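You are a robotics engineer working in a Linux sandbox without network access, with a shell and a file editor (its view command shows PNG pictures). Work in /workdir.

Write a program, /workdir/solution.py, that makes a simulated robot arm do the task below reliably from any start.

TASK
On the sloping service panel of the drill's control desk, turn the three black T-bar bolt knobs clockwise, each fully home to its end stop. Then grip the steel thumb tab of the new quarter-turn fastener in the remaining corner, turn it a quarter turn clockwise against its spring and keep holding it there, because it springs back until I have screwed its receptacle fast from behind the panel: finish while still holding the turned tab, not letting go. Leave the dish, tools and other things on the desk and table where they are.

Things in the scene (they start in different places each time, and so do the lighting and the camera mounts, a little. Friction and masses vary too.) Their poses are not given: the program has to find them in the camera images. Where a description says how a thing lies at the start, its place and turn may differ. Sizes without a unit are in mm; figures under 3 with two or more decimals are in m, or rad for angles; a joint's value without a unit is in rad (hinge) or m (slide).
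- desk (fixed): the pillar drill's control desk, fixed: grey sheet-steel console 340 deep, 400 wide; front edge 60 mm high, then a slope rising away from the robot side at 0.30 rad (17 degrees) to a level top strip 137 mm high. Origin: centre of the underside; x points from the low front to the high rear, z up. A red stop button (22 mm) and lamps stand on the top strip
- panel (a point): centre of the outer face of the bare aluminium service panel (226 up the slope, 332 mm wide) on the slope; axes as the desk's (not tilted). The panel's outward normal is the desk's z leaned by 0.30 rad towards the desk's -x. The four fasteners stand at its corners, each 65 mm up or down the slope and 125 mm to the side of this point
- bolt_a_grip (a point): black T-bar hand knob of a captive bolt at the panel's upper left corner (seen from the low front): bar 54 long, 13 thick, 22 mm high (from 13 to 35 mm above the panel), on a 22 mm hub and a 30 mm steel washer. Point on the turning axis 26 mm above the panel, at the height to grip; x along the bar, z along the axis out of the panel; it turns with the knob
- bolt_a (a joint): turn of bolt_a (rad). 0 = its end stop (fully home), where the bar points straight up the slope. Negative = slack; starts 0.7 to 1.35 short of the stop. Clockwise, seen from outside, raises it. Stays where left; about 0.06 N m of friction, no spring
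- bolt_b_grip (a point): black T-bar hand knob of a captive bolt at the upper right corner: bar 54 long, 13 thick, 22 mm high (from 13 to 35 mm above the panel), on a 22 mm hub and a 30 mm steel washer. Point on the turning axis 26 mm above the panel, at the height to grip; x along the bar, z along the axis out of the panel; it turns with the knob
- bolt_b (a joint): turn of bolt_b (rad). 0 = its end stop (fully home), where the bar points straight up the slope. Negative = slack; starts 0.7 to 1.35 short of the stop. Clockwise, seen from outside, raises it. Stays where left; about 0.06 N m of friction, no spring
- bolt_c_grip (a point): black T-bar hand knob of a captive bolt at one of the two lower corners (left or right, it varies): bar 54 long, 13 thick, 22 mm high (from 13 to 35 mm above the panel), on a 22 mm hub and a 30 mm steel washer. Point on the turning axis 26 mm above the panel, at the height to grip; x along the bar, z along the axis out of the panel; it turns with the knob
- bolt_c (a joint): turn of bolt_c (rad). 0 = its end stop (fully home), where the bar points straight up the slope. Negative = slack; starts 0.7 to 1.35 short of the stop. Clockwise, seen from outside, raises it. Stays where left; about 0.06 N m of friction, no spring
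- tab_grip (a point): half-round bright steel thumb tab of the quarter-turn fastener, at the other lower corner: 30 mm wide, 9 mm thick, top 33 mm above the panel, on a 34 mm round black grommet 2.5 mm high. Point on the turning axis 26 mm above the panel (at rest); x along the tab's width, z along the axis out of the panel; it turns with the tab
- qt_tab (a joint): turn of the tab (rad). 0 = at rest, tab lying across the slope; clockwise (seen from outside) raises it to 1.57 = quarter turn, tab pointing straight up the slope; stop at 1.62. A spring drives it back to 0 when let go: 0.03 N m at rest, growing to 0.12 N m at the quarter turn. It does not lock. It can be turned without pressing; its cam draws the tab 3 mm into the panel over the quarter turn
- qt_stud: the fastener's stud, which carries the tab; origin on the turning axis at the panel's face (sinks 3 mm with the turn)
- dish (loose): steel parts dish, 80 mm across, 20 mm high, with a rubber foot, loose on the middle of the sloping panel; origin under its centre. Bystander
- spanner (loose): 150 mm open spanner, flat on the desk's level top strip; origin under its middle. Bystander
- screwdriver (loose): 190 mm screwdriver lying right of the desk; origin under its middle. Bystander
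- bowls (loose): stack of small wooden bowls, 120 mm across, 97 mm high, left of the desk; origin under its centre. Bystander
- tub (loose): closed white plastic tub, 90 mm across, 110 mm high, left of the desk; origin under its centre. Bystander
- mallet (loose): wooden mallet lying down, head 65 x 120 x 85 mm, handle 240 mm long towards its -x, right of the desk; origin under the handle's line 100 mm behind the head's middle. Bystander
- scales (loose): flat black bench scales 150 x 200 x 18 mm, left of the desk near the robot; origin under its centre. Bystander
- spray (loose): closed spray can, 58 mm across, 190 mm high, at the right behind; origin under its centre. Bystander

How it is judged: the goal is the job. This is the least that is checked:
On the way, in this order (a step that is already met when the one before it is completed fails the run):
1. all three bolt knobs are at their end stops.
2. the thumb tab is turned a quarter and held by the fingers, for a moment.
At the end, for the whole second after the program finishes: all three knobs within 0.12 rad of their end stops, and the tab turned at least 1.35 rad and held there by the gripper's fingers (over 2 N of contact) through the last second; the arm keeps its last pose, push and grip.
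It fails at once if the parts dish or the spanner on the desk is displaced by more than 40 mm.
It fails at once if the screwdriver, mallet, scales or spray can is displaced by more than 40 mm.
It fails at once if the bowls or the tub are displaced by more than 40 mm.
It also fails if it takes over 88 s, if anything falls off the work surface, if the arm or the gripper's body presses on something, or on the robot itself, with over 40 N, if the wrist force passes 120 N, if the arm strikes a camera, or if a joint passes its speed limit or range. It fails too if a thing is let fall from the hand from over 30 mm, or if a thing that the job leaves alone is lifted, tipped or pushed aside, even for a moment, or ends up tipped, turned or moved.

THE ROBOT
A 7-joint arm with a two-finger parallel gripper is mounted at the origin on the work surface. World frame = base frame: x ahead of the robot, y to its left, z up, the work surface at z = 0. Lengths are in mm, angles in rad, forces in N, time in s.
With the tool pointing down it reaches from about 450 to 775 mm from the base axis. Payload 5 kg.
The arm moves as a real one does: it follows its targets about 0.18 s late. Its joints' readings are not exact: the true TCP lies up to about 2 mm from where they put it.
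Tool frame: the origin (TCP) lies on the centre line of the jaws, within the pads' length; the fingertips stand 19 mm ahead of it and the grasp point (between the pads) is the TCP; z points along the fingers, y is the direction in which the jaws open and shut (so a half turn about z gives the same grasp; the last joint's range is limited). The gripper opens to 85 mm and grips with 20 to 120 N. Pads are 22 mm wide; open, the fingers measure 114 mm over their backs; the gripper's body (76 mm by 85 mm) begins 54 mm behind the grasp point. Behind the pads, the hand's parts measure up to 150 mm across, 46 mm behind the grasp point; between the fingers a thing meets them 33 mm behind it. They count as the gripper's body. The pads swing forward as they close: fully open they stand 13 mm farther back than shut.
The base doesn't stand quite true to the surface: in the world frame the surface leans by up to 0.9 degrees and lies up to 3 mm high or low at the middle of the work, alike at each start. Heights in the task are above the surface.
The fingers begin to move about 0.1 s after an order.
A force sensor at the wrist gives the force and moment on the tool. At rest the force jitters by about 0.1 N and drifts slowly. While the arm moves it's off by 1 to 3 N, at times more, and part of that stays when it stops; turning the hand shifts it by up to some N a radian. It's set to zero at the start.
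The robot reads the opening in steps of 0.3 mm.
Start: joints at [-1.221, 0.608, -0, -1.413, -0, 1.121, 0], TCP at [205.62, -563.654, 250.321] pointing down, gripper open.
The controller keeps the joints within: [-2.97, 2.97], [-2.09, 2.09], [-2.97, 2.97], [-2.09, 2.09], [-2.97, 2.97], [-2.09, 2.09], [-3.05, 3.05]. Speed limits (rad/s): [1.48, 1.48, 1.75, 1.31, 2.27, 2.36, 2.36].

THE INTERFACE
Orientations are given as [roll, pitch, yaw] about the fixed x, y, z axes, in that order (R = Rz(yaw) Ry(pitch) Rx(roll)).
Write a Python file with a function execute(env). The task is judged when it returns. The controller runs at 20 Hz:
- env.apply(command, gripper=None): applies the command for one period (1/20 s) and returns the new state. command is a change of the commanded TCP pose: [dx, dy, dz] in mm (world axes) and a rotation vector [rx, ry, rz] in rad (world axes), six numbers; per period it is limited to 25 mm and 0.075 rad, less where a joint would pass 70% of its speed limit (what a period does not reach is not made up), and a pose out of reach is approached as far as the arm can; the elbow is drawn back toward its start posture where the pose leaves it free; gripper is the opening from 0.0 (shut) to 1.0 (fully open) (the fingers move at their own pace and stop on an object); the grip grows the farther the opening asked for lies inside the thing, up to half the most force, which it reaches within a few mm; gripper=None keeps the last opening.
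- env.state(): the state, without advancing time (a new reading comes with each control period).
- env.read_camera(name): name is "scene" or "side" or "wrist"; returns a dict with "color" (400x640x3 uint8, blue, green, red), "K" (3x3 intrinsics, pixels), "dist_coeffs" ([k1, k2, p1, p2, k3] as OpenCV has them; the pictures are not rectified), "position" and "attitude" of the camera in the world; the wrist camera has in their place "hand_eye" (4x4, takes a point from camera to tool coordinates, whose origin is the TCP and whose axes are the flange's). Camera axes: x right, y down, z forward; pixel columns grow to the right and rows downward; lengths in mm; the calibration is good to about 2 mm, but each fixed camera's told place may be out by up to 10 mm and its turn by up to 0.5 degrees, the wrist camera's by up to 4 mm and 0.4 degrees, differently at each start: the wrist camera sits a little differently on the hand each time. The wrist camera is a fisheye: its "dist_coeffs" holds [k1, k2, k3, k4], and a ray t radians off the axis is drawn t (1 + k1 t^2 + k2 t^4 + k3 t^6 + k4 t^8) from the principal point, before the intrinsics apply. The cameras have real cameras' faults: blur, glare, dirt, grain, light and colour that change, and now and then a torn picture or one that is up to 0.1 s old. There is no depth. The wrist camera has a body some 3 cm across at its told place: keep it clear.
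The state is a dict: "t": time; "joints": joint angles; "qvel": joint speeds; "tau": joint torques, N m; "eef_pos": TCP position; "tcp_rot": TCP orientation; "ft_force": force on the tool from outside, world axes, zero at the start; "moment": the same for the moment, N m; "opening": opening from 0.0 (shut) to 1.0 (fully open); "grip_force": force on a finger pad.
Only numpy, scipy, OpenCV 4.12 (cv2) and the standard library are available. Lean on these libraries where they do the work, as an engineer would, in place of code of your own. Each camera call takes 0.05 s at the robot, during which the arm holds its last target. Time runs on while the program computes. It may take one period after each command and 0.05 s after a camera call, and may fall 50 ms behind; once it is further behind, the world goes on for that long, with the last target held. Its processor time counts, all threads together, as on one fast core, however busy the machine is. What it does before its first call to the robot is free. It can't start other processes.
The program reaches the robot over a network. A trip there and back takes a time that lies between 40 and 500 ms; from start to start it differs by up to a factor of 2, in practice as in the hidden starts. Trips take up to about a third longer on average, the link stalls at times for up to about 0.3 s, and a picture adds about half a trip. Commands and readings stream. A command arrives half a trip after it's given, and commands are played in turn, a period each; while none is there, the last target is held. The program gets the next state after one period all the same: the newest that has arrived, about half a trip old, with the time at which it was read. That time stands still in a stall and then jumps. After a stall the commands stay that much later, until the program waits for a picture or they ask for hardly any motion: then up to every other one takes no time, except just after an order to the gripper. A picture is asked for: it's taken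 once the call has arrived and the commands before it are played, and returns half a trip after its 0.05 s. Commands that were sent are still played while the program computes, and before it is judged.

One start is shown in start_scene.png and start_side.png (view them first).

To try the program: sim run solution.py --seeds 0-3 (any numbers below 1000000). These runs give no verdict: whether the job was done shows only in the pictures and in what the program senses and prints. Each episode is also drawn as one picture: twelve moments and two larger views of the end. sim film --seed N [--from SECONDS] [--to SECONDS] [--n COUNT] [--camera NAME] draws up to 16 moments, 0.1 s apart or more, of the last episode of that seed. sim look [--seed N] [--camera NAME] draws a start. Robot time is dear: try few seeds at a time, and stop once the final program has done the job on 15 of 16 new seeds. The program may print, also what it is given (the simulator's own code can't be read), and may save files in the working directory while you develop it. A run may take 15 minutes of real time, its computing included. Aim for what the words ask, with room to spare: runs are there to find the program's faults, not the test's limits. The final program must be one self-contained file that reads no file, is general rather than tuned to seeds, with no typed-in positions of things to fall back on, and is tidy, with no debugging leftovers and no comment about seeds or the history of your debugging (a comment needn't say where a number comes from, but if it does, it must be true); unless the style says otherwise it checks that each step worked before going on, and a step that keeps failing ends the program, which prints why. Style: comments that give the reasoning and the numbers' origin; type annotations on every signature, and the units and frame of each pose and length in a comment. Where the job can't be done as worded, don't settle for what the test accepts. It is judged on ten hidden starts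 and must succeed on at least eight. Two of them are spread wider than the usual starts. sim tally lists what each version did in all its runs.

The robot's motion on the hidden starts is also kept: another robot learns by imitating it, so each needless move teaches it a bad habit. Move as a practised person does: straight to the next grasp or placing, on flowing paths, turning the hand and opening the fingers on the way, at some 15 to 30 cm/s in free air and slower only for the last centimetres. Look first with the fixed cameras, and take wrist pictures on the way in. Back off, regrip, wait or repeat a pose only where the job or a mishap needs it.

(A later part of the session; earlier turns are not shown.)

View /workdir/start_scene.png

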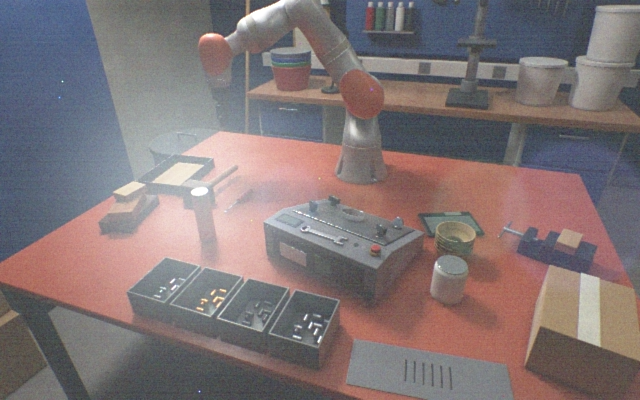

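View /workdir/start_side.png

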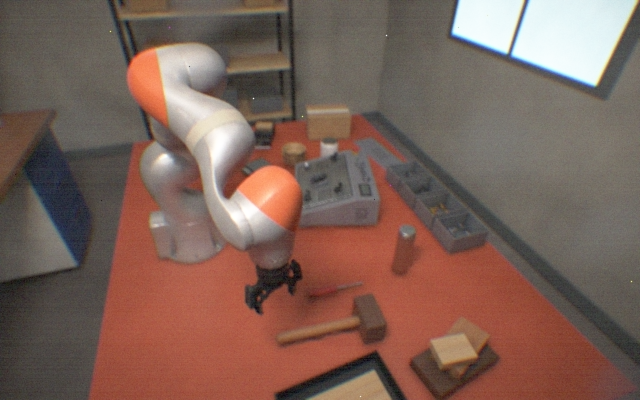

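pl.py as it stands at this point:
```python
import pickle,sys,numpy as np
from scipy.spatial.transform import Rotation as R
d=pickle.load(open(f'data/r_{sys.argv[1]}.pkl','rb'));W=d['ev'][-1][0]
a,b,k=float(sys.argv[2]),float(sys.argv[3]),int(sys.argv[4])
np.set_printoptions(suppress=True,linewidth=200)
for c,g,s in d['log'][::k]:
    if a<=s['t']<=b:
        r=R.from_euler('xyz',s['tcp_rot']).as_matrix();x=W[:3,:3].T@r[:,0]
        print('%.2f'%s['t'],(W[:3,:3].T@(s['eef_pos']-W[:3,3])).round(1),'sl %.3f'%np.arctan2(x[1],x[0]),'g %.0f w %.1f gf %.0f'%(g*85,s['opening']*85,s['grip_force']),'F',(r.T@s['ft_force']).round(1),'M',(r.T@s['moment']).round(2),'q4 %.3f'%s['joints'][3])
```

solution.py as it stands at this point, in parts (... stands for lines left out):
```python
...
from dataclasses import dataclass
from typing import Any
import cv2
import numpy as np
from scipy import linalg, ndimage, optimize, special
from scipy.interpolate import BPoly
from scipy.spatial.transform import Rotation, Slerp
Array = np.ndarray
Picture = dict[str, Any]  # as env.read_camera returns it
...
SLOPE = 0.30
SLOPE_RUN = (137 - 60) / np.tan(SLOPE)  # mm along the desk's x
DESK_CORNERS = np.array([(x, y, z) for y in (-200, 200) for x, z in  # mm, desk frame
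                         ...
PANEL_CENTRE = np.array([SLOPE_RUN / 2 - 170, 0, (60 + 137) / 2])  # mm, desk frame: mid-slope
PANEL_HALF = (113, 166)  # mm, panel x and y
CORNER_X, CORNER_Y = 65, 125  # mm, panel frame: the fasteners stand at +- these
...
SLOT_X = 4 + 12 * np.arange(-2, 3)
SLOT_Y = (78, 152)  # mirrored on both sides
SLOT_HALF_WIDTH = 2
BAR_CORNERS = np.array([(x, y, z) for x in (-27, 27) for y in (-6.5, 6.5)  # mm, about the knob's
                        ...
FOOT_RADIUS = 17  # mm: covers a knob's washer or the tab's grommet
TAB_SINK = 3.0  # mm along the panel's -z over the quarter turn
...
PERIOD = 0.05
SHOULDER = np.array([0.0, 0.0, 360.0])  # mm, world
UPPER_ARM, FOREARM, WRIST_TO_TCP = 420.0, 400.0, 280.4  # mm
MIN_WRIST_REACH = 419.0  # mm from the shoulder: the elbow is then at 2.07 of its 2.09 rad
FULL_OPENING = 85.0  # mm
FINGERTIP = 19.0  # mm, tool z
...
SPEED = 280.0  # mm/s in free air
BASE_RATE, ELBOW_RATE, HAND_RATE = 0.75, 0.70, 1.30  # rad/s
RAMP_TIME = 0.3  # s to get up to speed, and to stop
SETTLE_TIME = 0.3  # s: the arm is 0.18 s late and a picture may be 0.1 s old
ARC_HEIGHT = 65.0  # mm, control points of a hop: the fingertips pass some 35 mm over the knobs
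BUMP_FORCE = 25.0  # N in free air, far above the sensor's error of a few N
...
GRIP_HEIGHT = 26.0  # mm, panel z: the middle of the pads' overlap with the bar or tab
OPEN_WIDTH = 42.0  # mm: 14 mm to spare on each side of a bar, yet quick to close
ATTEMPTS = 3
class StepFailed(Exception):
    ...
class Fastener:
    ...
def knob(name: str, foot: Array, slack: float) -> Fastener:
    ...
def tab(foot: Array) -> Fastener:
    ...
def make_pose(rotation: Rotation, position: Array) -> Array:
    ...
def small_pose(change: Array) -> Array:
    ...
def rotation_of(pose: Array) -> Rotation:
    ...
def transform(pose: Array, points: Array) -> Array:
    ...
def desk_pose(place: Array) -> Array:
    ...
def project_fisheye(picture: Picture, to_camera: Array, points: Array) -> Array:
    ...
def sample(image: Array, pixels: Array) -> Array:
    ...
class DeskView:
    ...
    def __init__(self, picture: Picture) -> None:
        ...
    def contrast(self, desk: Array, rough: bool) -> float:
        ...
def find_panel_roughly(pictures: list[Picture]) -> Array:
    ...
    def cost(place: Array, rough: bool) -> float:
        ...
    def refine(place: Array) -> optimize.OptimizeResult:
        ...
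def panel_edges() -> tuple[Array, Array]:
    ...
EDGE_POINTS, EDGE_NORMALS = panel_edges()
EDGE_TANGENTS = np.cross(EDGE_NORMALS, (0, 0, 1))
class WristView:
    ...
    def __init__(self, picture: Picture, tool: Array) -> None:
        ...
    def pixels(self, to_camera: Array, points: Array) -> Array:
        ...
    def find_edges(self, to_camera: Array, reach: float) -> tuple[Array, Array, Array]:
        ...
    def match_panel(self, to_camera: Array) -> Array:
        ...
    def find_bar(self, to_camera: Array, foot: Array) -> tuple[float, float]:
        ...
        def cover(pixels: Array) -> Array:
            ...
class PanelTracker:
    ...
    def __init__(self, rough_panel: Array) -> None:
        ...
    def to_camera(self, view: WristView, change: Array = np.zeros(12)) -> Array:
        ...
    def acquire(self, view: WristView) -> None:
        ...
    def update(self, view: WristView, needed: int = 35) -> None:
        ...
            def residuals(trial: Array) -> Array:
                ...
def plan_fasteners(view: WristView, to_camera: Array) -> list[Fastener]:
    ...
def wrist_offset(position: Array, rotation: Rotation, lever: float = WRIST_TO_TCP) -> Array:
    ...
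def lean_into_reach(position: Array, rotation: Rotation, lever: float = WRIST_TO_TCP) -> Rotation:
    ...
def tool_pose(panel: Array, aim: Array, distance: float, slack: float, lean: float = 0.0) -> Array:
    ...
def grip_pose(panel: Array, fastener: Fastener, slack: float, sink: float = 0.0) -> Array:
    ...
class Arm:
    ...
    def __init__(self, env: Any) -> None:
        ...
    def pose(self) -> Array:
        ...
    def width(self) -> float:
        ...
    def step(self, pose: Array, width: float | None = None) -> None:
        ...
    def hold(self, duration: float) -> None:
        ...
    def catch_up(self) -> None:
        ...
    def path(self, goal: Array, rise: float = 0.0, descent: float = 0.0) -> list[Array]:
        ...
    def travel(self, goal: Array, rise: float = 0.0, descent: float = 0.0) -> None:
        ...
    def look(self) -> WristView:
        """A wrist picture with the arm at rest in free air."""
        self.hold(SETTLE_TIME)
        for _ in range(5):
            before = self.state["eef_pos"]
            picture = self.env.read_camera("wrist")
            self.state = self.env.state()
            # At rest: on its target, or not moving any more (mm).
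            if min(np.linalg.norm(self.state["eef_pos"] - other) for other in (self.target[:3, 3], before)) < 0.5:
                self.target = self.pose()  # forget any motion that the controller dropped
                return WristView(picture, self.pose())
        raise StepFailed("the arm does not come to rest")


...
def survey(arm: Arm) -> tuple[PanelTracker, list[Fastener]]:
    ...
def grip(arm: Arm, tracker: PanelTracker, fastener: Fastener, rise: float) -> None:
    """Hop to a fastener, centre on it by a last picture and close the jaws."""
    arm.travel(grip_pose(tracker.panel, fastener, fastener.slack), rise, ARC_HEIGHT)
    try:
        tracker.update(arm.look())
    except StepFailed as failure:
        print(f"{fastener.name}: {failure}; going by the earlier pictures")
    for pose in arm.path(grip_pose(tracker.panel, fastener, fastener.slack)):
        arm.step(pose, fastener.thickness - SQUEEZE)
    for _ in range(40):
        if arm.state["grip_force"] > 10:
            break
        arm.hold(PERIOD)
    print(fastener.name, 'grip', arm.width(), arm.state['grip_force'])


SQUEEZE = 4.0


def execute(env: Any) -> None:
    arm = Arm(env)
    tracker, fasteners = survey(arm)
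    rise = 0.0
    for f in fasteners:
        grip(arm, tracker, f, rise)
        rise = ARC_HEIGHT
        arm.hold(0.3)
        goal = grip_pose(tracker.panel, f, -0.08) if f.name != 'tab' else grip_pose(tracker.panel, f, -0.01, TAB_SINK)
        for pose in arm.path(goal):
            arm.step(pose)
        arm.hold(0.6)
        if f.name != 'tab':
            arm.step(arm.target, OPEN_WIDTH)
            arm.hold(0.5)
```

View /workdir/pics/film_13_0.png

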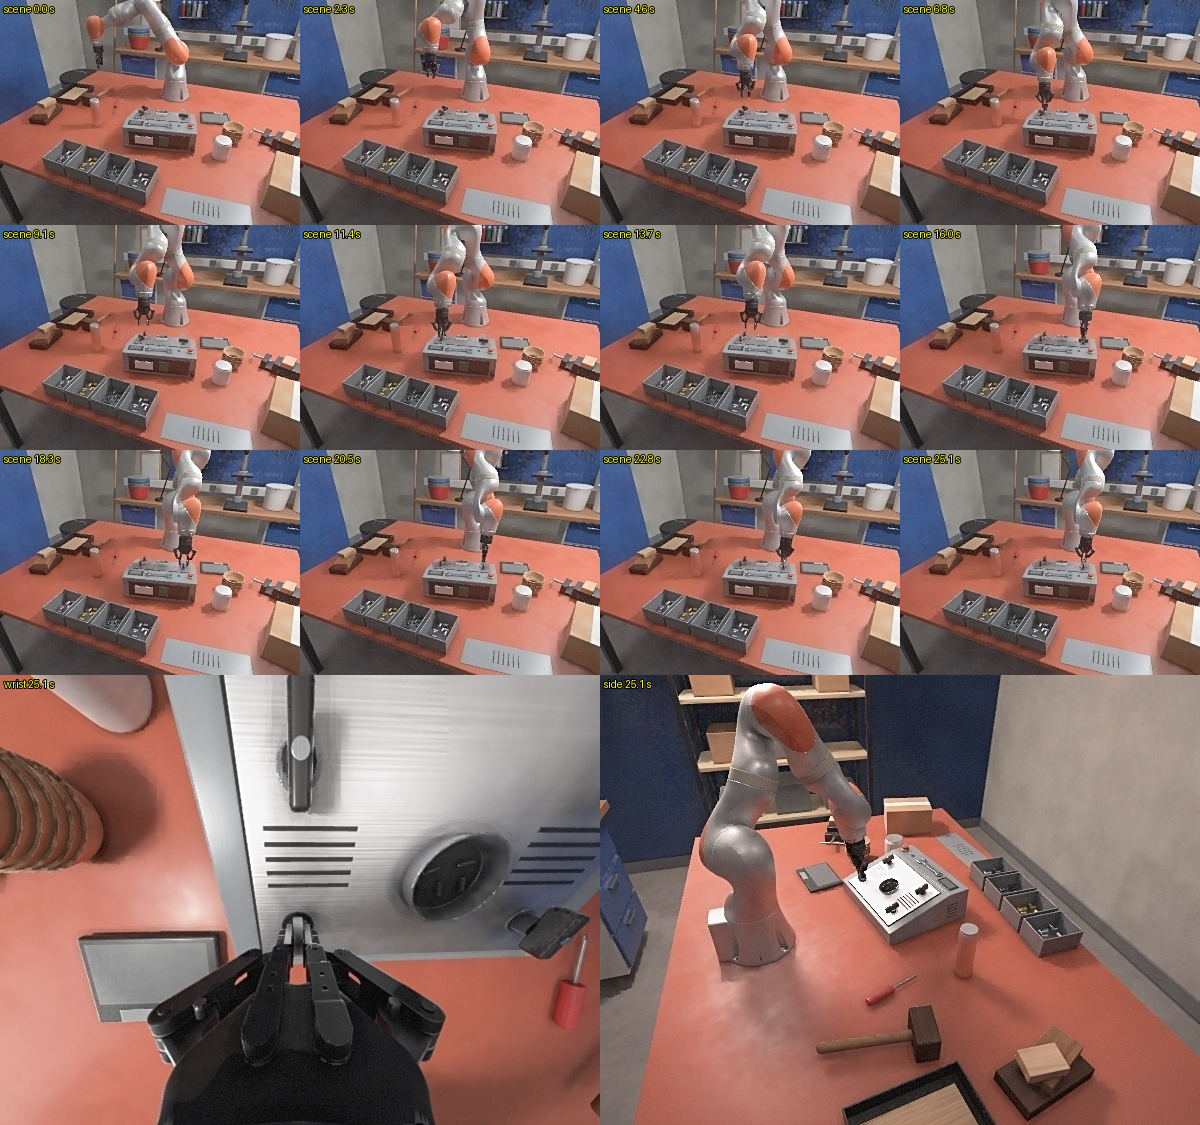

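```bash
cd /workdir; cat > v2.py <<'E'
from solution import *
import pickle,sys
rows=[]
for k in sys.argv[1:]:
    d=pickle.load(open(f'data/r_{k}.pkl','rb'));W,Mo,_=d['ev'][-1]
    ims=[]
    for n,c,s,_ in [d['pics'][i] for i in (3,-1)]:
        im=cv2.resize((255*(c['color'][170:330,220:420]/255.)**.6).astype(np.uint8),None,fx=4,fy=4,interpolation=cv2.INTER_CUBIC)
        M=np.linalg.inv(Mo@c['hand_eye']);w=s['opening']*85/2
        for z,col in((17,(0,255,0)),(30,(0,0,255))):
          for y in(-w,w):
            u=project_fisheye(c,M,np.array([[11,y,z],[-11,y,z]],float));u=((u-[220,170]+.5)*4).astype(int);cv2.line(im,tuple(u[0]),tuple(u[1]),col,1)
        ims.append(im)
    rows.append(np.hstack(ims))
cv2.imwrite('pics/a.png',np.vstack(rows))
E
python3 v2.py 16183_4279 16026_4092; sim film --seed 4 --from 21 --to 25 --n 6 --camera wrist
```

View /workdir/pics/a.png

```text
picture: /workdir/pics/part_0_4.png
```

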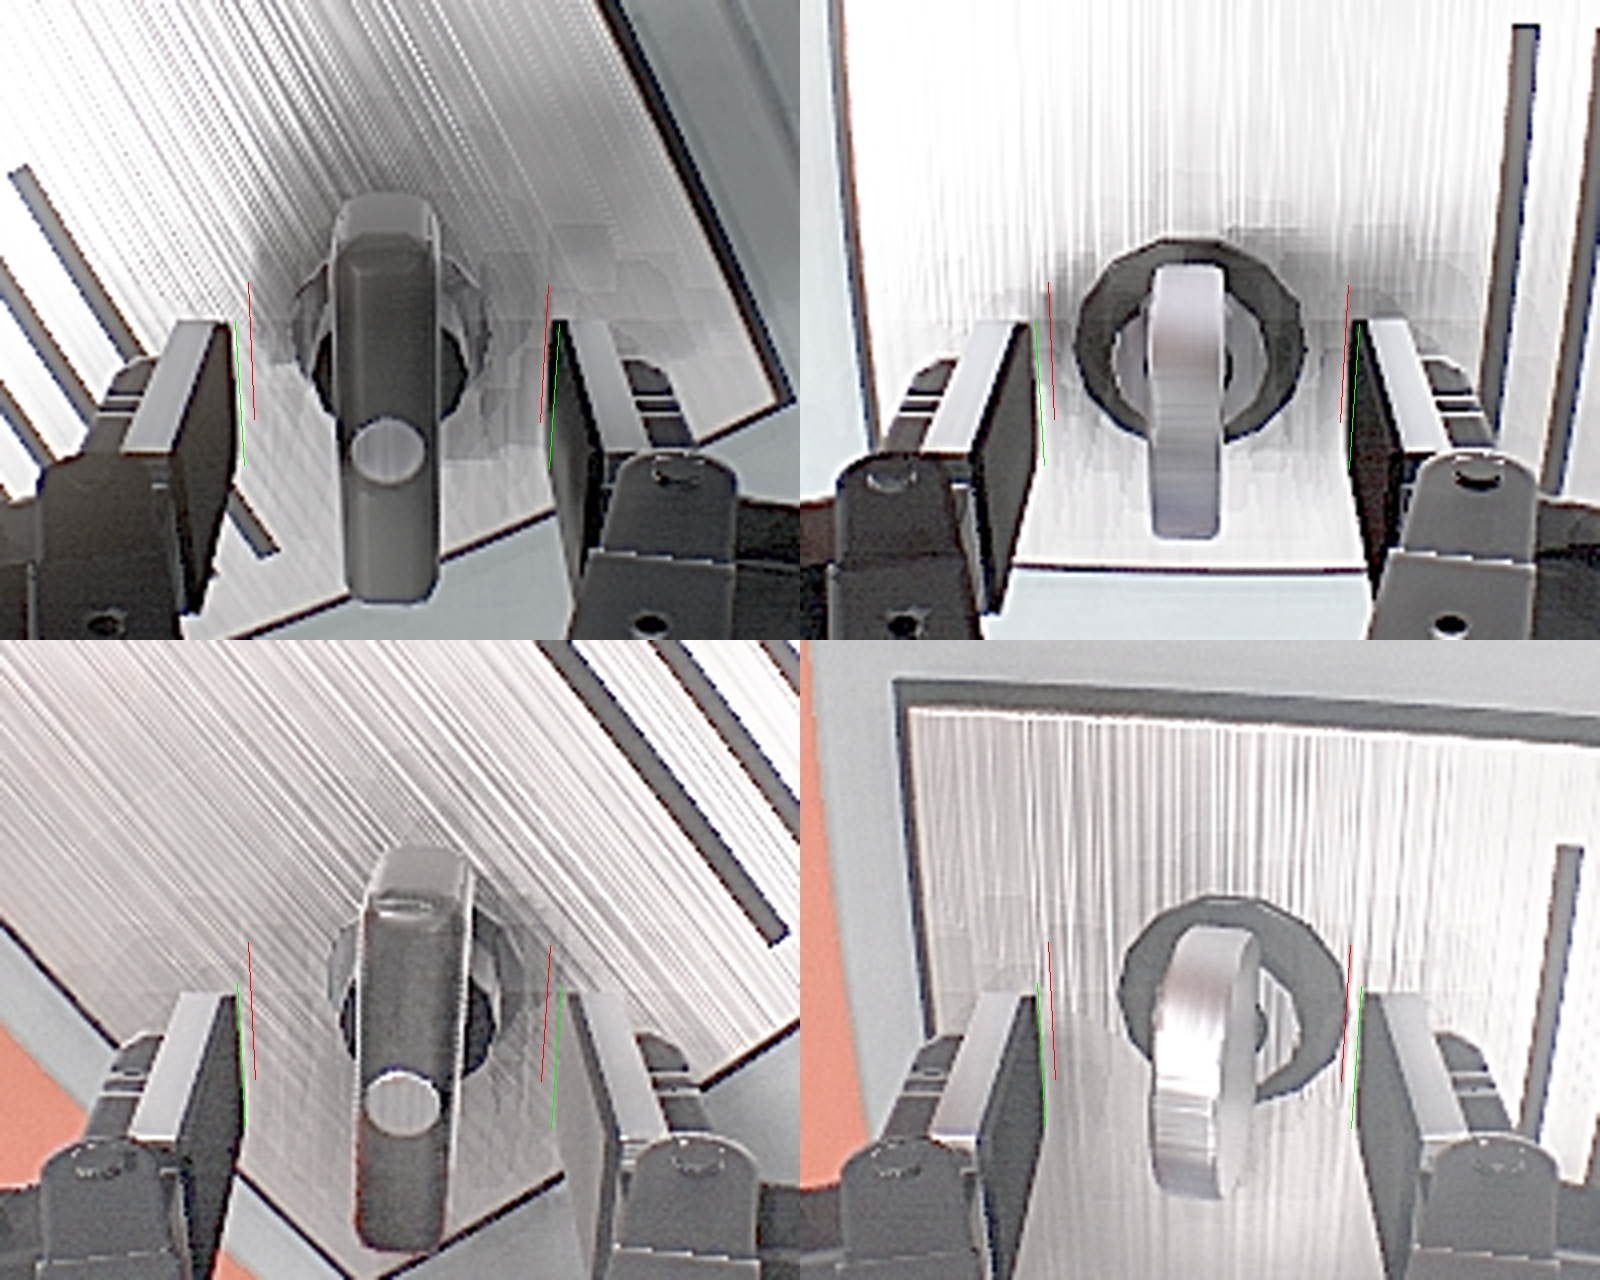

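```bash
cd /workdir; python3 - <<'E'
s=open('solution.py').read()
s=s.replace('''            # At rest: on its target, or not moving any more (mm).
            if min(np.linalg.norm(self.state["eef_pos"] - other) for other in (self.target[:3, 3], before)) < 0.5:
                self.target = self.pose()  # forget any motion that the controller dropped
                return WristView(picture, self.pose())
''','''            if np.linalg.norm(self.state["eef_pos"] - self.target[:3, 3]) < 1.0:  # mm: arrived
                return WristView(picture, self.pose())
            if np.linalg.norm(self.state["eef_pos"] - before) < 0.2:  # mm: at rest, but elsewhere
                self.target = self.pose()  # the controller dropped some motion; count from here
                return WristView(picture, self.pose())
''')
s=s.replace('''    for pose in arm.path(grip_pose(tracker.panel, fastener, fastener.slack)):
        arm.step(pose, fastener.thickness - SQUEEZE)
''','''    centring = arm.path(grip_pose(tracker.panel, fastener, fastener.slack))
    for pose, width in zip(centring, np.linspace(OPEN_WIDTH, fastener.thickness - SQUEEZE, len(centring) + 1)[1:]):
        arm.step(pose, width)
''')
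s=s.replace("SQUEEZE = 4.0","SQUEEZE = 1.5").replace("-0.01, TAB_SINK","-0.01, 0")
open('solution.py','w').write(s)
E
cat solution.py wrap.py > dev.py; sim run dev.py --seeds 4; python3 pl.py 16183_4279 5 26 2 | grep -v "g 42"
```

```text
seed 4: ran (25.58 s, 0.39 s of it while the program computed)
  peaks (forces smoothed over 0.04 s; joint_speed as a share of its limit): {'wrist_N': 33.56, 'joint_speed': 0.49}
  printed:
     t3.4 panel [608.9 -10.5  95.4] [-0.003 -0.299  0.113] shift [ 1.5 -2.5  2.4] mount [-0.   0.  -0.2] lean 0.20
      [('upper right knob', 1.09), ('upper left knob', 0.94), ('lower left knob', 1.09), ('tab', 1.57)]
     t5.4 panel [607.3  -9.9  95.7] [-0.003 -0.298  0.116] shift [ 0.9 -0.9 -0.7] mount [-0.9 -0.5 -0.2] lean 0.00
    upper right knob grip 12.316042154566743 26.42518848180771
    upper left knob: only 20 of 20 edge points fit the panel; going by the earlier pictures
    upper left knob grip 12.316042154566743 31.063347458839417
     t15.6 panel [607.7 -11.   95. ] [-0.006 -0.295  0.124] shift [0.8 1.5 0.7] mount [-0.2 -0.5 -0.3] lean 0.00
    lower left knob grip 17.403103044496483 17.576787664893345
     t21.4 panel [607.2 -10.3  94.8] [-0.007 -0.295  0.122] shift [ 0.6 -0.8 -0.1] mount [-0.3 -0.8  0. ] lean 0.00
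    tab grip 8.299941451990632 32.8962117433548
    log 16183_4279
seed 4 drawn, picture: /workdir/pics/film_14_4.png
1 run
5.47 [  65.5 -126.    38.2] sl 1.081 g 37 w 42.0 gf 0 F [0.9 1.2 0.3] M [ 0.26 -0.12 -0.01] q4 -1.465
5.58 [  65.5 -126.    38.2] sl 1.081 g 27 w 42.0 gf 0 F [0.8 1.1 0.1] M [ 0.26 -0.13 -0.01] q4 -1.465
5.67 [  65.3 -125.9   38.3] sl 1.082 g 17 w 32.4 gf 0 F [ 0.8  1.2 -0.2] M [ 0.26 -0.12 -0.01] q4 -1.465
5.78 [  65.  -125.5   38.5] sl 1.083 g 12 w 21.4 gf 0 F [1.  0.9 0.1] M [ 0.27 -0.12 -0.01] q4 -1.466
5.88 [  65.2 -125.5   38.8] sl 1.083 g 12 w 12.3 gf 26 F [-0.4  7.5  4. ] M [-0.96 -0.21 -0.06] q4 -1.467
5.98 [  65.2 -125.5   38.9] sl 1.084 g 12 w 12.3 gf 33 F [0.2 9.7 7.2] M [-1.42 -0.27 -0.02] q4 -1.467
6.08 [  65.1 -125.5   38.9] sl 1.084 g 12 w 12.3 gf 33 F [ 0.2 10.4  8.6] M [-1.58 -0.29 -0.03] q4 -1.468
6.17 [  65.1 -125.5   38.9] sl 1.084 g 12 w 12.3 gf 33 F [ 0.1 10.5  9.1] M [-1.63 -0.3  -0.02] q4 -1.468
6.28 [  65.1 -125.5   38.9] sl 1.084 g 12 w 12.3 gf 33 F [ 0.  10.7  9.3] M [-1.66 -0.3  -0.03] q4 -1.468
6.38 [  65.1 -125.5   38.9] sl 1.080 g 12 w 12.3 gf 33 F [-0.2 10.7  9.3] M [-1.68 -0.3  -0.09] q4 -1.468
6.48 [  65.1 -125.5   38.9] sl 1.048 g 12 w 12.3 gf 33 F [ 0.2 10.6  9.1] M [-1.73 -0.22 -0.09] q4 -1.468
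6.58 [  65.1 -125.5   38.9] sl 0.983 g 12 w 12.3 gf 33 F [ 1.4 11.   9.1] M [-1.83 -0.12 -0.1 ] q4 -1.468
6.68 [  65.1 -125.6   38.8] sl 0.873 g 12 w 12.3 gf 33 F [ 1.6 11.6  8.5] M [-2.    0.07 -0.1 ] q4 -1.468
6.78 [  65.1 -125.6   38.8] sl 0.768 g 12 w 12.3 gf 33 F [ 2.9 11.5  9.8] M [-2.08  0.26 -0.1 ] q4 -1.468
6.88 [  65.2 -125.6   38.8] sl 0.648 g 12 w 12.3 gf 33 F [ 4.7 12.3 10.2] M [-2.16  0.51 -0.1 ] q4 -1.468
6.97 [  65.1 -125.6   38.8] sl 0.526 g 12 w 12.3 gf 33 F [ 6.5 13.2 10.2] M [-2.12  0.73 -0.11] q4 -1.468
7.08 [  65.1 -125.7   38.8] sl 0.393 g 12 w 12.3 gf 33 F [ 7.1 11.6 11.5] M [-2.11  1.01 -0.1 ] q4 -1.468
7.17 [  65.2 -125.7   38.8] sl 0.281 g 12 w 12.3 gf 33 F [ 8.4 11.4 11.1] M [-2.07  1.27 -0.1 ] q4 -1.468
7.28 [  65.2 -125.8   38.8] sl 0.158 g 12 w 12.3 gf 33 F [10.2 10.5 11.6] M [-2.01  1.53 -0.09] q4 -1.468
7.38 [  65.2 -125.8   38.8] sl 0.040 g 12 w 12.3 gf 32 F [10.4 10.2 13.2] M [-1.92  1.71 -0.08] q4 -1.468
7.47 [  65.2 -125.9   38.8] sl -0.027 g 12 w 12.3 gf 33 F [11.2  9.4 13.2] M [-1.9   1.82 -0.43] q4 -1.468
7.58 [  65.2 -125.9   38.9] sl -0.063 g 12 w 12.3 gf 47 F [10.   9.2 11.2] M [-1.89  1.61 -1.1 ] q4 -1.468
7.67 [  65.1 -125.9   38.9] sl -0.077 g 12 w 12.3 gf 54 F [ 9.6  9.4 11. ] M [-1.99  1.49 -1.28] q4 -1.468
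7.78 [  65.2 -125.9   38.9] sl -0.082 g 12 w 12.3 gf 57 F [ 9.5  9.6 11. ] M [-1.96  1.49 -1.38] q4 -1.468
7.88 [  65.2 -125.9   38.9] sl -0.084 g 12 w 12.3 gf 58 F [10.2  9.4 11. ] M [-1.95  1.51 -1.42] q4 -1.468
7.98 [  65.2 -125.9   38.9] sl -0.085 g 12 w 12.3 gf 58 F [ 9.9  8.9 10.9] M [-1.94  1.5  -1.42] q4 -1.468
10.70 [ 66.  124.9  39.4] sl 0.934 g 32 w 42.0 gf 0 F [ 0.9  0.7 -0.2] M [ 0.24 -0.17 -0.01] q4 -1.586
10.79 [ 66.1 124.9  39.3] sl 0.934 g 22 w 37.5 gf 0 F [0.7 0.6 0. ] M [ 0.24 -0.17 -0.01] q4 -1.586
10.90 [ 66.1 124.9  39.3] sl 0.934 g 12 w 26.5 gf 0 F [ 0.8  0.4 -0.2] M [ 0.25 -0.17 -0.01] q4 -1.586
10.99 [ 66.1 124.9  39.3] sl 0.934 g 12 w 17.1 gf 1 F [ 1.1  2.2 -0.3] M [-0.28 -0.15  0.02] q4 -1.586
11.09 [ 66.1 124.9  39.4] sl 0.934 g 12 w 12.3 gf 34 F [-0.2  0.5 -3.8] M [ 0.37 -0.36  0.04] q4 -1.586
11.19 [ 66.1 124.9  39.4] sl 0.934 g 12 w 12.3 gf 34 F [-0.1  0.5 -3.7] M [ 0.35 -0.35  0.04] q4 -1.586
11.29 [ 66.1 124.9  39.4] sl 0.934 g 12 w 12.3 gf 34 F [ 0.   0.3 -3.8] M [ 0.34 -0.36  0.04] q4 -1.586
11.39 [ 66.1 124.9  39.4] sl 0.934 g 12 w 12.3 gf 34 F [-0.2  0.4 -3.6] M [ 0.34 -0.36  0.04] q4 -1.586
11.50 [ 66.1 124.9  39.4] sl 0.933 g 12 w 12.3 gf 34 F [-0.   0.7 -3.5] M [ 0.34 -0.37 -0.03] q4 -1.586
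11.59 [ 66.1 124.8  39.4] sl 0.920 g 12 w 12.3 gf 34 F [-0.1  0.5 -3.5] M [ 0.28 -0.37 -0.08] q4 -1.586
11.69 [ 66.1 124.8  39.4] sl 0.870 g 12 w 12.3 gf 34 F [ 0.1  1.7 -3.4] M [ 0.04 -0.36 -0.09] q4 -1.586
11.79 [ 66.2 124.7  39.4] sl 0.780 g 12 w 12.3 gf 34 F [ 0.4  4.2 -3.6] M [-0.36 -0.36 -0.1 ] q4 -1.586
11.89 [ 66.2 124.6  39.3] sl 0.667 g 12 w 12.3 gf 34 F [-0.4  4.9 -4.4] M [-0.81 -0.33 -0.1 ] q4 -1.586
12.00 [ 66.3 124.5  39.3] sl 0.535 g 12 w 12.3 gf 34 F [ 1.1  8.6 -2.2] M [-1.28 -0.21 -0.1 ] q4 -1.585
12.10 [ 66.4 124.3  39.3] sl 0.409 g 12 w 12.3 gf 34 F [ 1.9  9.1 -1.6] M [-1.66 -0.07 -0.11] q4 -1.585
12.19 [ 66.4 124.2  39.3] sl 0.293 g 12 w 12.3 gf 34 F [ 3.   9.5 -1.3] M [-1.97  0.04 -0.11] q4 -1.585
12.30 [ 66.4 124.   39.3] sl 0.156 g 12 w 12.3 gf 33 F [ 2.7 11.1  0.2] M [-2.36  0.29 -0.11] q4 -1.585
12.39 [ 66.5 123.9  39.4] sl 0.052 g 12 w 12.3 gf 33 F [ 4.8 12.7 -0.2] M [-2.62  0.48 -0.09] q4 -1.585
12.49 [ 66.5 123.8  39.4] sl -0.026 g 12 w 12.3 gf 34 F [ 5.  13.   0.9] M [-2.65  0.6  -0.49] q4 -1.586
12.59 [ 66.6 123.8  39.4] sl -0.062 g 12 w 12.3 gf 48 F [ 5.8 11.8 -0.1] M [-2.63  0.74 -1.09] q4 -1.586
12.69 [ 66.6 123.8  39.5] sl -0.077 g 12 w 12.3 gf 55 F [ 7.  12.2 -0.4] M [-2.63  0.88 -1.3 ] q4 -1.585
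12.79 [ 66.6 123.8  39.5] sl -0.082 g 12 w 12.3 gf 58 F [ 7.  12.5 -0.7] M [-2.64  0.9  -1.4 ] q4 -1.585
12.89 [ 66.6 123.8  39.5] sl -0.084 g 12 w 12.3 gf 59 F [ 6.8 12.2 -0.4] M [-2.62  0.9  -1.44] q4 -1.585
12.99 [ 66.6 123.8  39.5] sl -0.085 g 12 w 12.3 gf 59 F [ 6.9 12.3 -0.6] M [-2.62  0.9  -1.45] q4 -1.585
15.62 [-63.9 125.7  39. ] sl 1.084 g 37 w 42.0 gf 0 F [ 0.8  0.7 -0.1] M [ 0.26 -0.13 -0.01] q4 -1.983
15.72 [-63.9 125.7  38.9] sl 1.084 g 27 w 42.0 gf 0 F [ 0.7  1.  -0.4] M [ 0.26 -0.13 -0.02] q4 -1.983
15.82 [-64.1 125.4  38.8] sl 1.085 g 17 w 31.6 gf 0 F [ 0.7  0.7 -0.2] M [ 0.26 -0.13 -0.01] q4 -1.983
15.93 [-64.3 124.9  38.6] sl 1.088 g 12 w 21.4 gf 1 F [ 0.7  0.8 -0.3] M [ 0.42 -0.09 -0.01] q4 -1.982
16.02 [-64.5 124.6  38.6] sl 1.090 g 12 w 12.6 gf 38 F [ -2.4  -4.6 -31.3] M [ 1.37 -0.63  0.03] q4 -1.982
16.12 [-64.5 124.5  38.6] sl 1.091 g 12 w 12.3 gf 47 F [  1.2  -4.5 -31.4] M [ 1.42 -0.04  0.05] q4 -1.982
16.22 [-64.5 124.5  38.6] sl 1.091 g 12 w 12.3 gf 47 F [  1.4  -4.8 -32.3] M [1.47 0.03 0.06] q4 -1.982
16.32 [-64.5 124.5  38.6] sl 1.091 g 12 w 12.3 gf 47 F [  1.5  -5.  -32.8] M [1.48 0.07 0.05] q4 -1.982
16.42 [-64.5 124.5  38.6] sl 1.091 g 12 w 12.3 gf 47 F [  1.6  -5.1 -33.1] M [1.5  0.07 0.03] q4 -1.982
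16.52 [-64.5 124.5  38.6] sl 1.078 g 12 w 12.3 gf 47 F [  1.4  -4.6 -32.9] M [ 1.48  0.02 -0.08] q4 -1.982
16.62 [-64.5 124.5  38.6] sl 1.030 g 12 w 12.3 gf 47 F [  0.5  -2.7 -32.2] M [ 1.28 -0.08 -0.08] q4 -1.982
16.73 [-64.4 124.4  38.6] sl 0.934 g 12 w 12.3 gf 47 F [  0.3  -2.4 -32. ] M [ 0.93 -0.25 -0.1 ] q4 -1.982
16.82 [-64.4 124.3  38.6] sl 0.834 g 12 w 12.3 gf 47 F [  0.4  -1.1 -33.5] M [ 0.59 -0.31 -0.1 ] q4 -1.982
16.93 [-64.3 124.3  38.6] sl 0.706 g 12 w 12.3 gf 47 F [  0.3   1.  -31.9] M [ 0.18 -0.48 -0.1 ] q4 -1.982
17.02 [-64.3 124.2  38.6] sl 0.584 g 12 w 12.3 gf 47 F [  1.   3. -31.] M [-0.18 -0.54 -0.1 ] q4 -1.982
17.12 [-64.2 124.1  38.6] sl 0.462 g 12 w 12.3 gf 47 F [ -1.4   3.5 -30.9] M [-0.55 -0.58 -0.09] q4 -1.982
17.22 [-64.2 124.   38.6] sl 0.349 g 12 w 12.3 gf 47 F [ -0.1   5.3 -31.4] M [-0.87 -0.61 -0.1 ] q4 -1.982
17.32 [-64.2 123.9  38.6] sl 0.216 g 12 w 12.3 gf 47 F [  1.4   5.8 -31. ] M [-1.27 -0.52 -0.1 ] q4 -1.982
17.42 [-64.1 123.8  38.6] sl 0.106 g 12 w 12.3 gf 47 F [  0.5   8.4 -30.4] M [-1.61 -0.42 -0.09] q4 -1.982
17.52 [-64.1 123.7  38.6] sl 0.011 g 12 w 12.3 gf 46 F [  0.7   8.2 -29.5] M [-1.9  -0.35 -0.07] q4 -1.982
17.62 [-64.  123.7  38.6] sl -0.045 g 12 w 12.3 gf 56 F [  2.3   9.6 -30. ] M [-1.98  0.09 -1.06] q4 -1.982
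17.72 [-63.9 123.7  38.6] sl -0.064 g 12 w 12.3 gf 67 F [  3.    9.3 -30. ] M [-2.07  0.04 -1.38] q4 -1.982
17.82 [-63.9 123.7  38.7] sl -0.073 g 12 w 12.3 gf 71 F [  3.3  10.3 -30. ] M [-2.2   0.15 -1.47] q4 -1.982
17.93 [-63.9 123.6  38.7] sl -0.077 g 12 w 12.3 gf 73 F [  3.1  10.2 -30.3] M [-2.23  0.13 -1.54] q4 -1.982
18.02 [-63.9 123.6  38.7] sl -0.078 g 12 w 12.3 gf 73 F [  3.1  10.4 -30.3] M [-2.23  0.15 -1.56] q4 -1.982
21.44 [ -64.4 -125.8   33. ] sl 1.572 g 36 w 42.0 gf 0 F [ 0.4  1.1 -0.1] M [ 0.29  0.02 -0.02] q4 -1.847
21.54 [ -64.5 -125.8   33. ] sl 1.572 g 25 w 41.5 gf 0 F [0.5 1.  0. ] M [ 0.29  0.02 -0.01] q4 -1.847
21.63 [ -64.5 -125.7   33. ] sl 1.572 g 13 w 31.3 gf 0 F [ 0.5  1.1 -0.1] M [ 0.29  0.03 -0.02] q4 -1.848
21.73 [ -64.7 -125.4   33. ] sl 1.571 g 8 w 19.8 gf 0 F [ 0.6  1.1 -0. ] M [ 0.28  0.02 -0.01] q4 -1.849
21.84 [ -64.8 -125.2   33. ] sl 1.571 g 8 w 8.3 gf 33 F [ 0.9  1.8 -3.4] M [ 0.13 -0.03  0.17] q4 -1.849
21.93 [ -64.8 -125.1   33.1] sl 1.571 g 8 w 8.3 gf 37 F [-0.3  2.1 -2. ] M [ 0.07 -0.15  0.16] q4 -1.850
22.04 [ -64.8 -125.1   33.1] sl 1.571 g 8 w 8.3 gf 37 F [-0.4  2.4 -1.5] M [ 0.03 -0.21  0.15] q4 -1.850
22.13 [ -64.8 -125.1   33.1] sl 1.571 g 8 w 8.3 gf 37 F [-0.5  2.2 -1.4] M [ 0.02 -0.23  0.15] q4 -1.850
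22.23 [ -64.8 -125.1   33.1] sl 1.571 g 8 w 8.3 gf 37 F [-0.6  2.4 -1.2] M [ 0.03 -0.24  0.15] q4 -1.850
22.33 [ -64.8 -125.1   33.1] sl 1.567 g 8 w 8.3 gf 36 F [-0.6  2.5 -0.7] M [ 0.01 -0.24  0.09] q4 -1.850
22.43 [ -64.8 -125.1   33. ] sl 1.538 g 8 w 8.3 gf 36 F [0.  3.1 0.7] M [-0.08 -0.27 -0.07] q4 -1.850
22.54 [ -64.9 -125.1   33. ] sl 1.459 g 8 w 8.3 gf 36 F [-0.4  4.4  4.4] M [-0.36 -0.35 -0.08] q4 -1.850
22.63 [ -64.8 -125.2   32.9] sl 1.364 g 8 w 8.3 gf 36 F [-1.3  5.8  7.5] M [-0.67 -0.43 -0.1 ] q4 -1.850
22.73 [ -64.8 -125.2   32.9] sl 1.247 g 8 w 8.3 gf 36 F [-1.2  6.3  7.1] M [-0.86 -0.43 -0.13] q4 -1.850
22.83 [ -64.8 -125.2   32.9] sl 1.124 g 8 w 8.3 gf 36 F [-1.6  6.5  8.9] M [-0.98 -0.37 -0.17] q4 -1.850
22.93 [ -64.8 -125.2   32.9] sl 0.998 g 8 w 8.3 gf 35 F [-0.4  8.  11.1] M [-1.15 -0.27 -0.22] q4 -1.850
23.03 [ -64.8 -125.3   32.9] sl 0.872 g 8 w 8.3 gf 35 F [ 1.6  8.6 11.7] M [-1.32 -0.14 -0.26] q4 -1.850
23.13 [ -64.7 -125.3   32.9] sl 0.746 g 8 w 8.3 gf 35 F [ 1.7  9.  13.5] M [-1.47 -0.02 -0.3 ] q4 -1.850
23.23 [ -64.7 -125.4   32.9] sl 0.620 g 8 w 8.3 gf 35 F [ 3.6  8.9 14.1] M [-1.6   0.16 -0.34] q4 -1.850
23.33 [ -64.7 -125.5   32.9] sl 0.493 g 8 w 8.3 gf 35 F [ 4.2 10.  17. ] M [-1.71  0.35 -0.39] q4 -1.850
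23.43 [ -64.7 -125.5   32.8] sl 0.367 g 8 w 8.3 gf 35 F [ 5.7 10.1 17.3] M [-1.8   0.57 -0.44] q4 -1.850
23.53 [ -64.7 -125.6   32.8] sl 0.241 g 8 w 8.3 gf 35 F [ 6.   9.6 18.8] M [-1.84  0.77 -0.47] q4 -1.850
23.64 [ -64.7 -125.6   32.9] sl 0.119 g 8 w 8.3 gf 35 F [ 7.1 10.3 20.4] M [-1.91  0.91 -0.49] q4 -1.850
23.74 [ -64.6 -125.7   32.9] sl 0.046 g 8 w 8.3 gf 35 F [ 7.4 10.6 20.8] M [-1.94  0.97 -0.52] q4 -1.850
23.83 [ -64.6 -125.7   32.9] sl 0.014 g 8 w 8.3 gf 35 F [ 8.4 10.4 21.2] M [-1.93  1.03 -0.52] q4 -1.850
23.93 [ -64.6 -125.7   32.9] sl -0.001 g 8 w 8.3 gf 35 F [ 7.9 10.3 22.5] M [-1.94  1.1  -0.52] q4 -1.850
24.03 [ -64.6 -125.7   32.9] sl -0.007 g 8 w 8.3 gf 35 F [ 8.1  9.9 22.1] M [-1.92  1.11 -0.53] q4 -1.850
24.13 [ -64.6 -125.7   32.9] sl -0.009 g 8 w 8.3 gf 35 F [ 8.1 10.1 22.4] M [-1.91  1.12 -0.5 ] q4 -1.850
24.23 [ -64.6 -125.7   32.9] sl -0.009 g 8 w 8.3 gf 35 F [ 8.1 10.3 22.1] M [-1.91  1.12 -0.52] q4 -1.850
```

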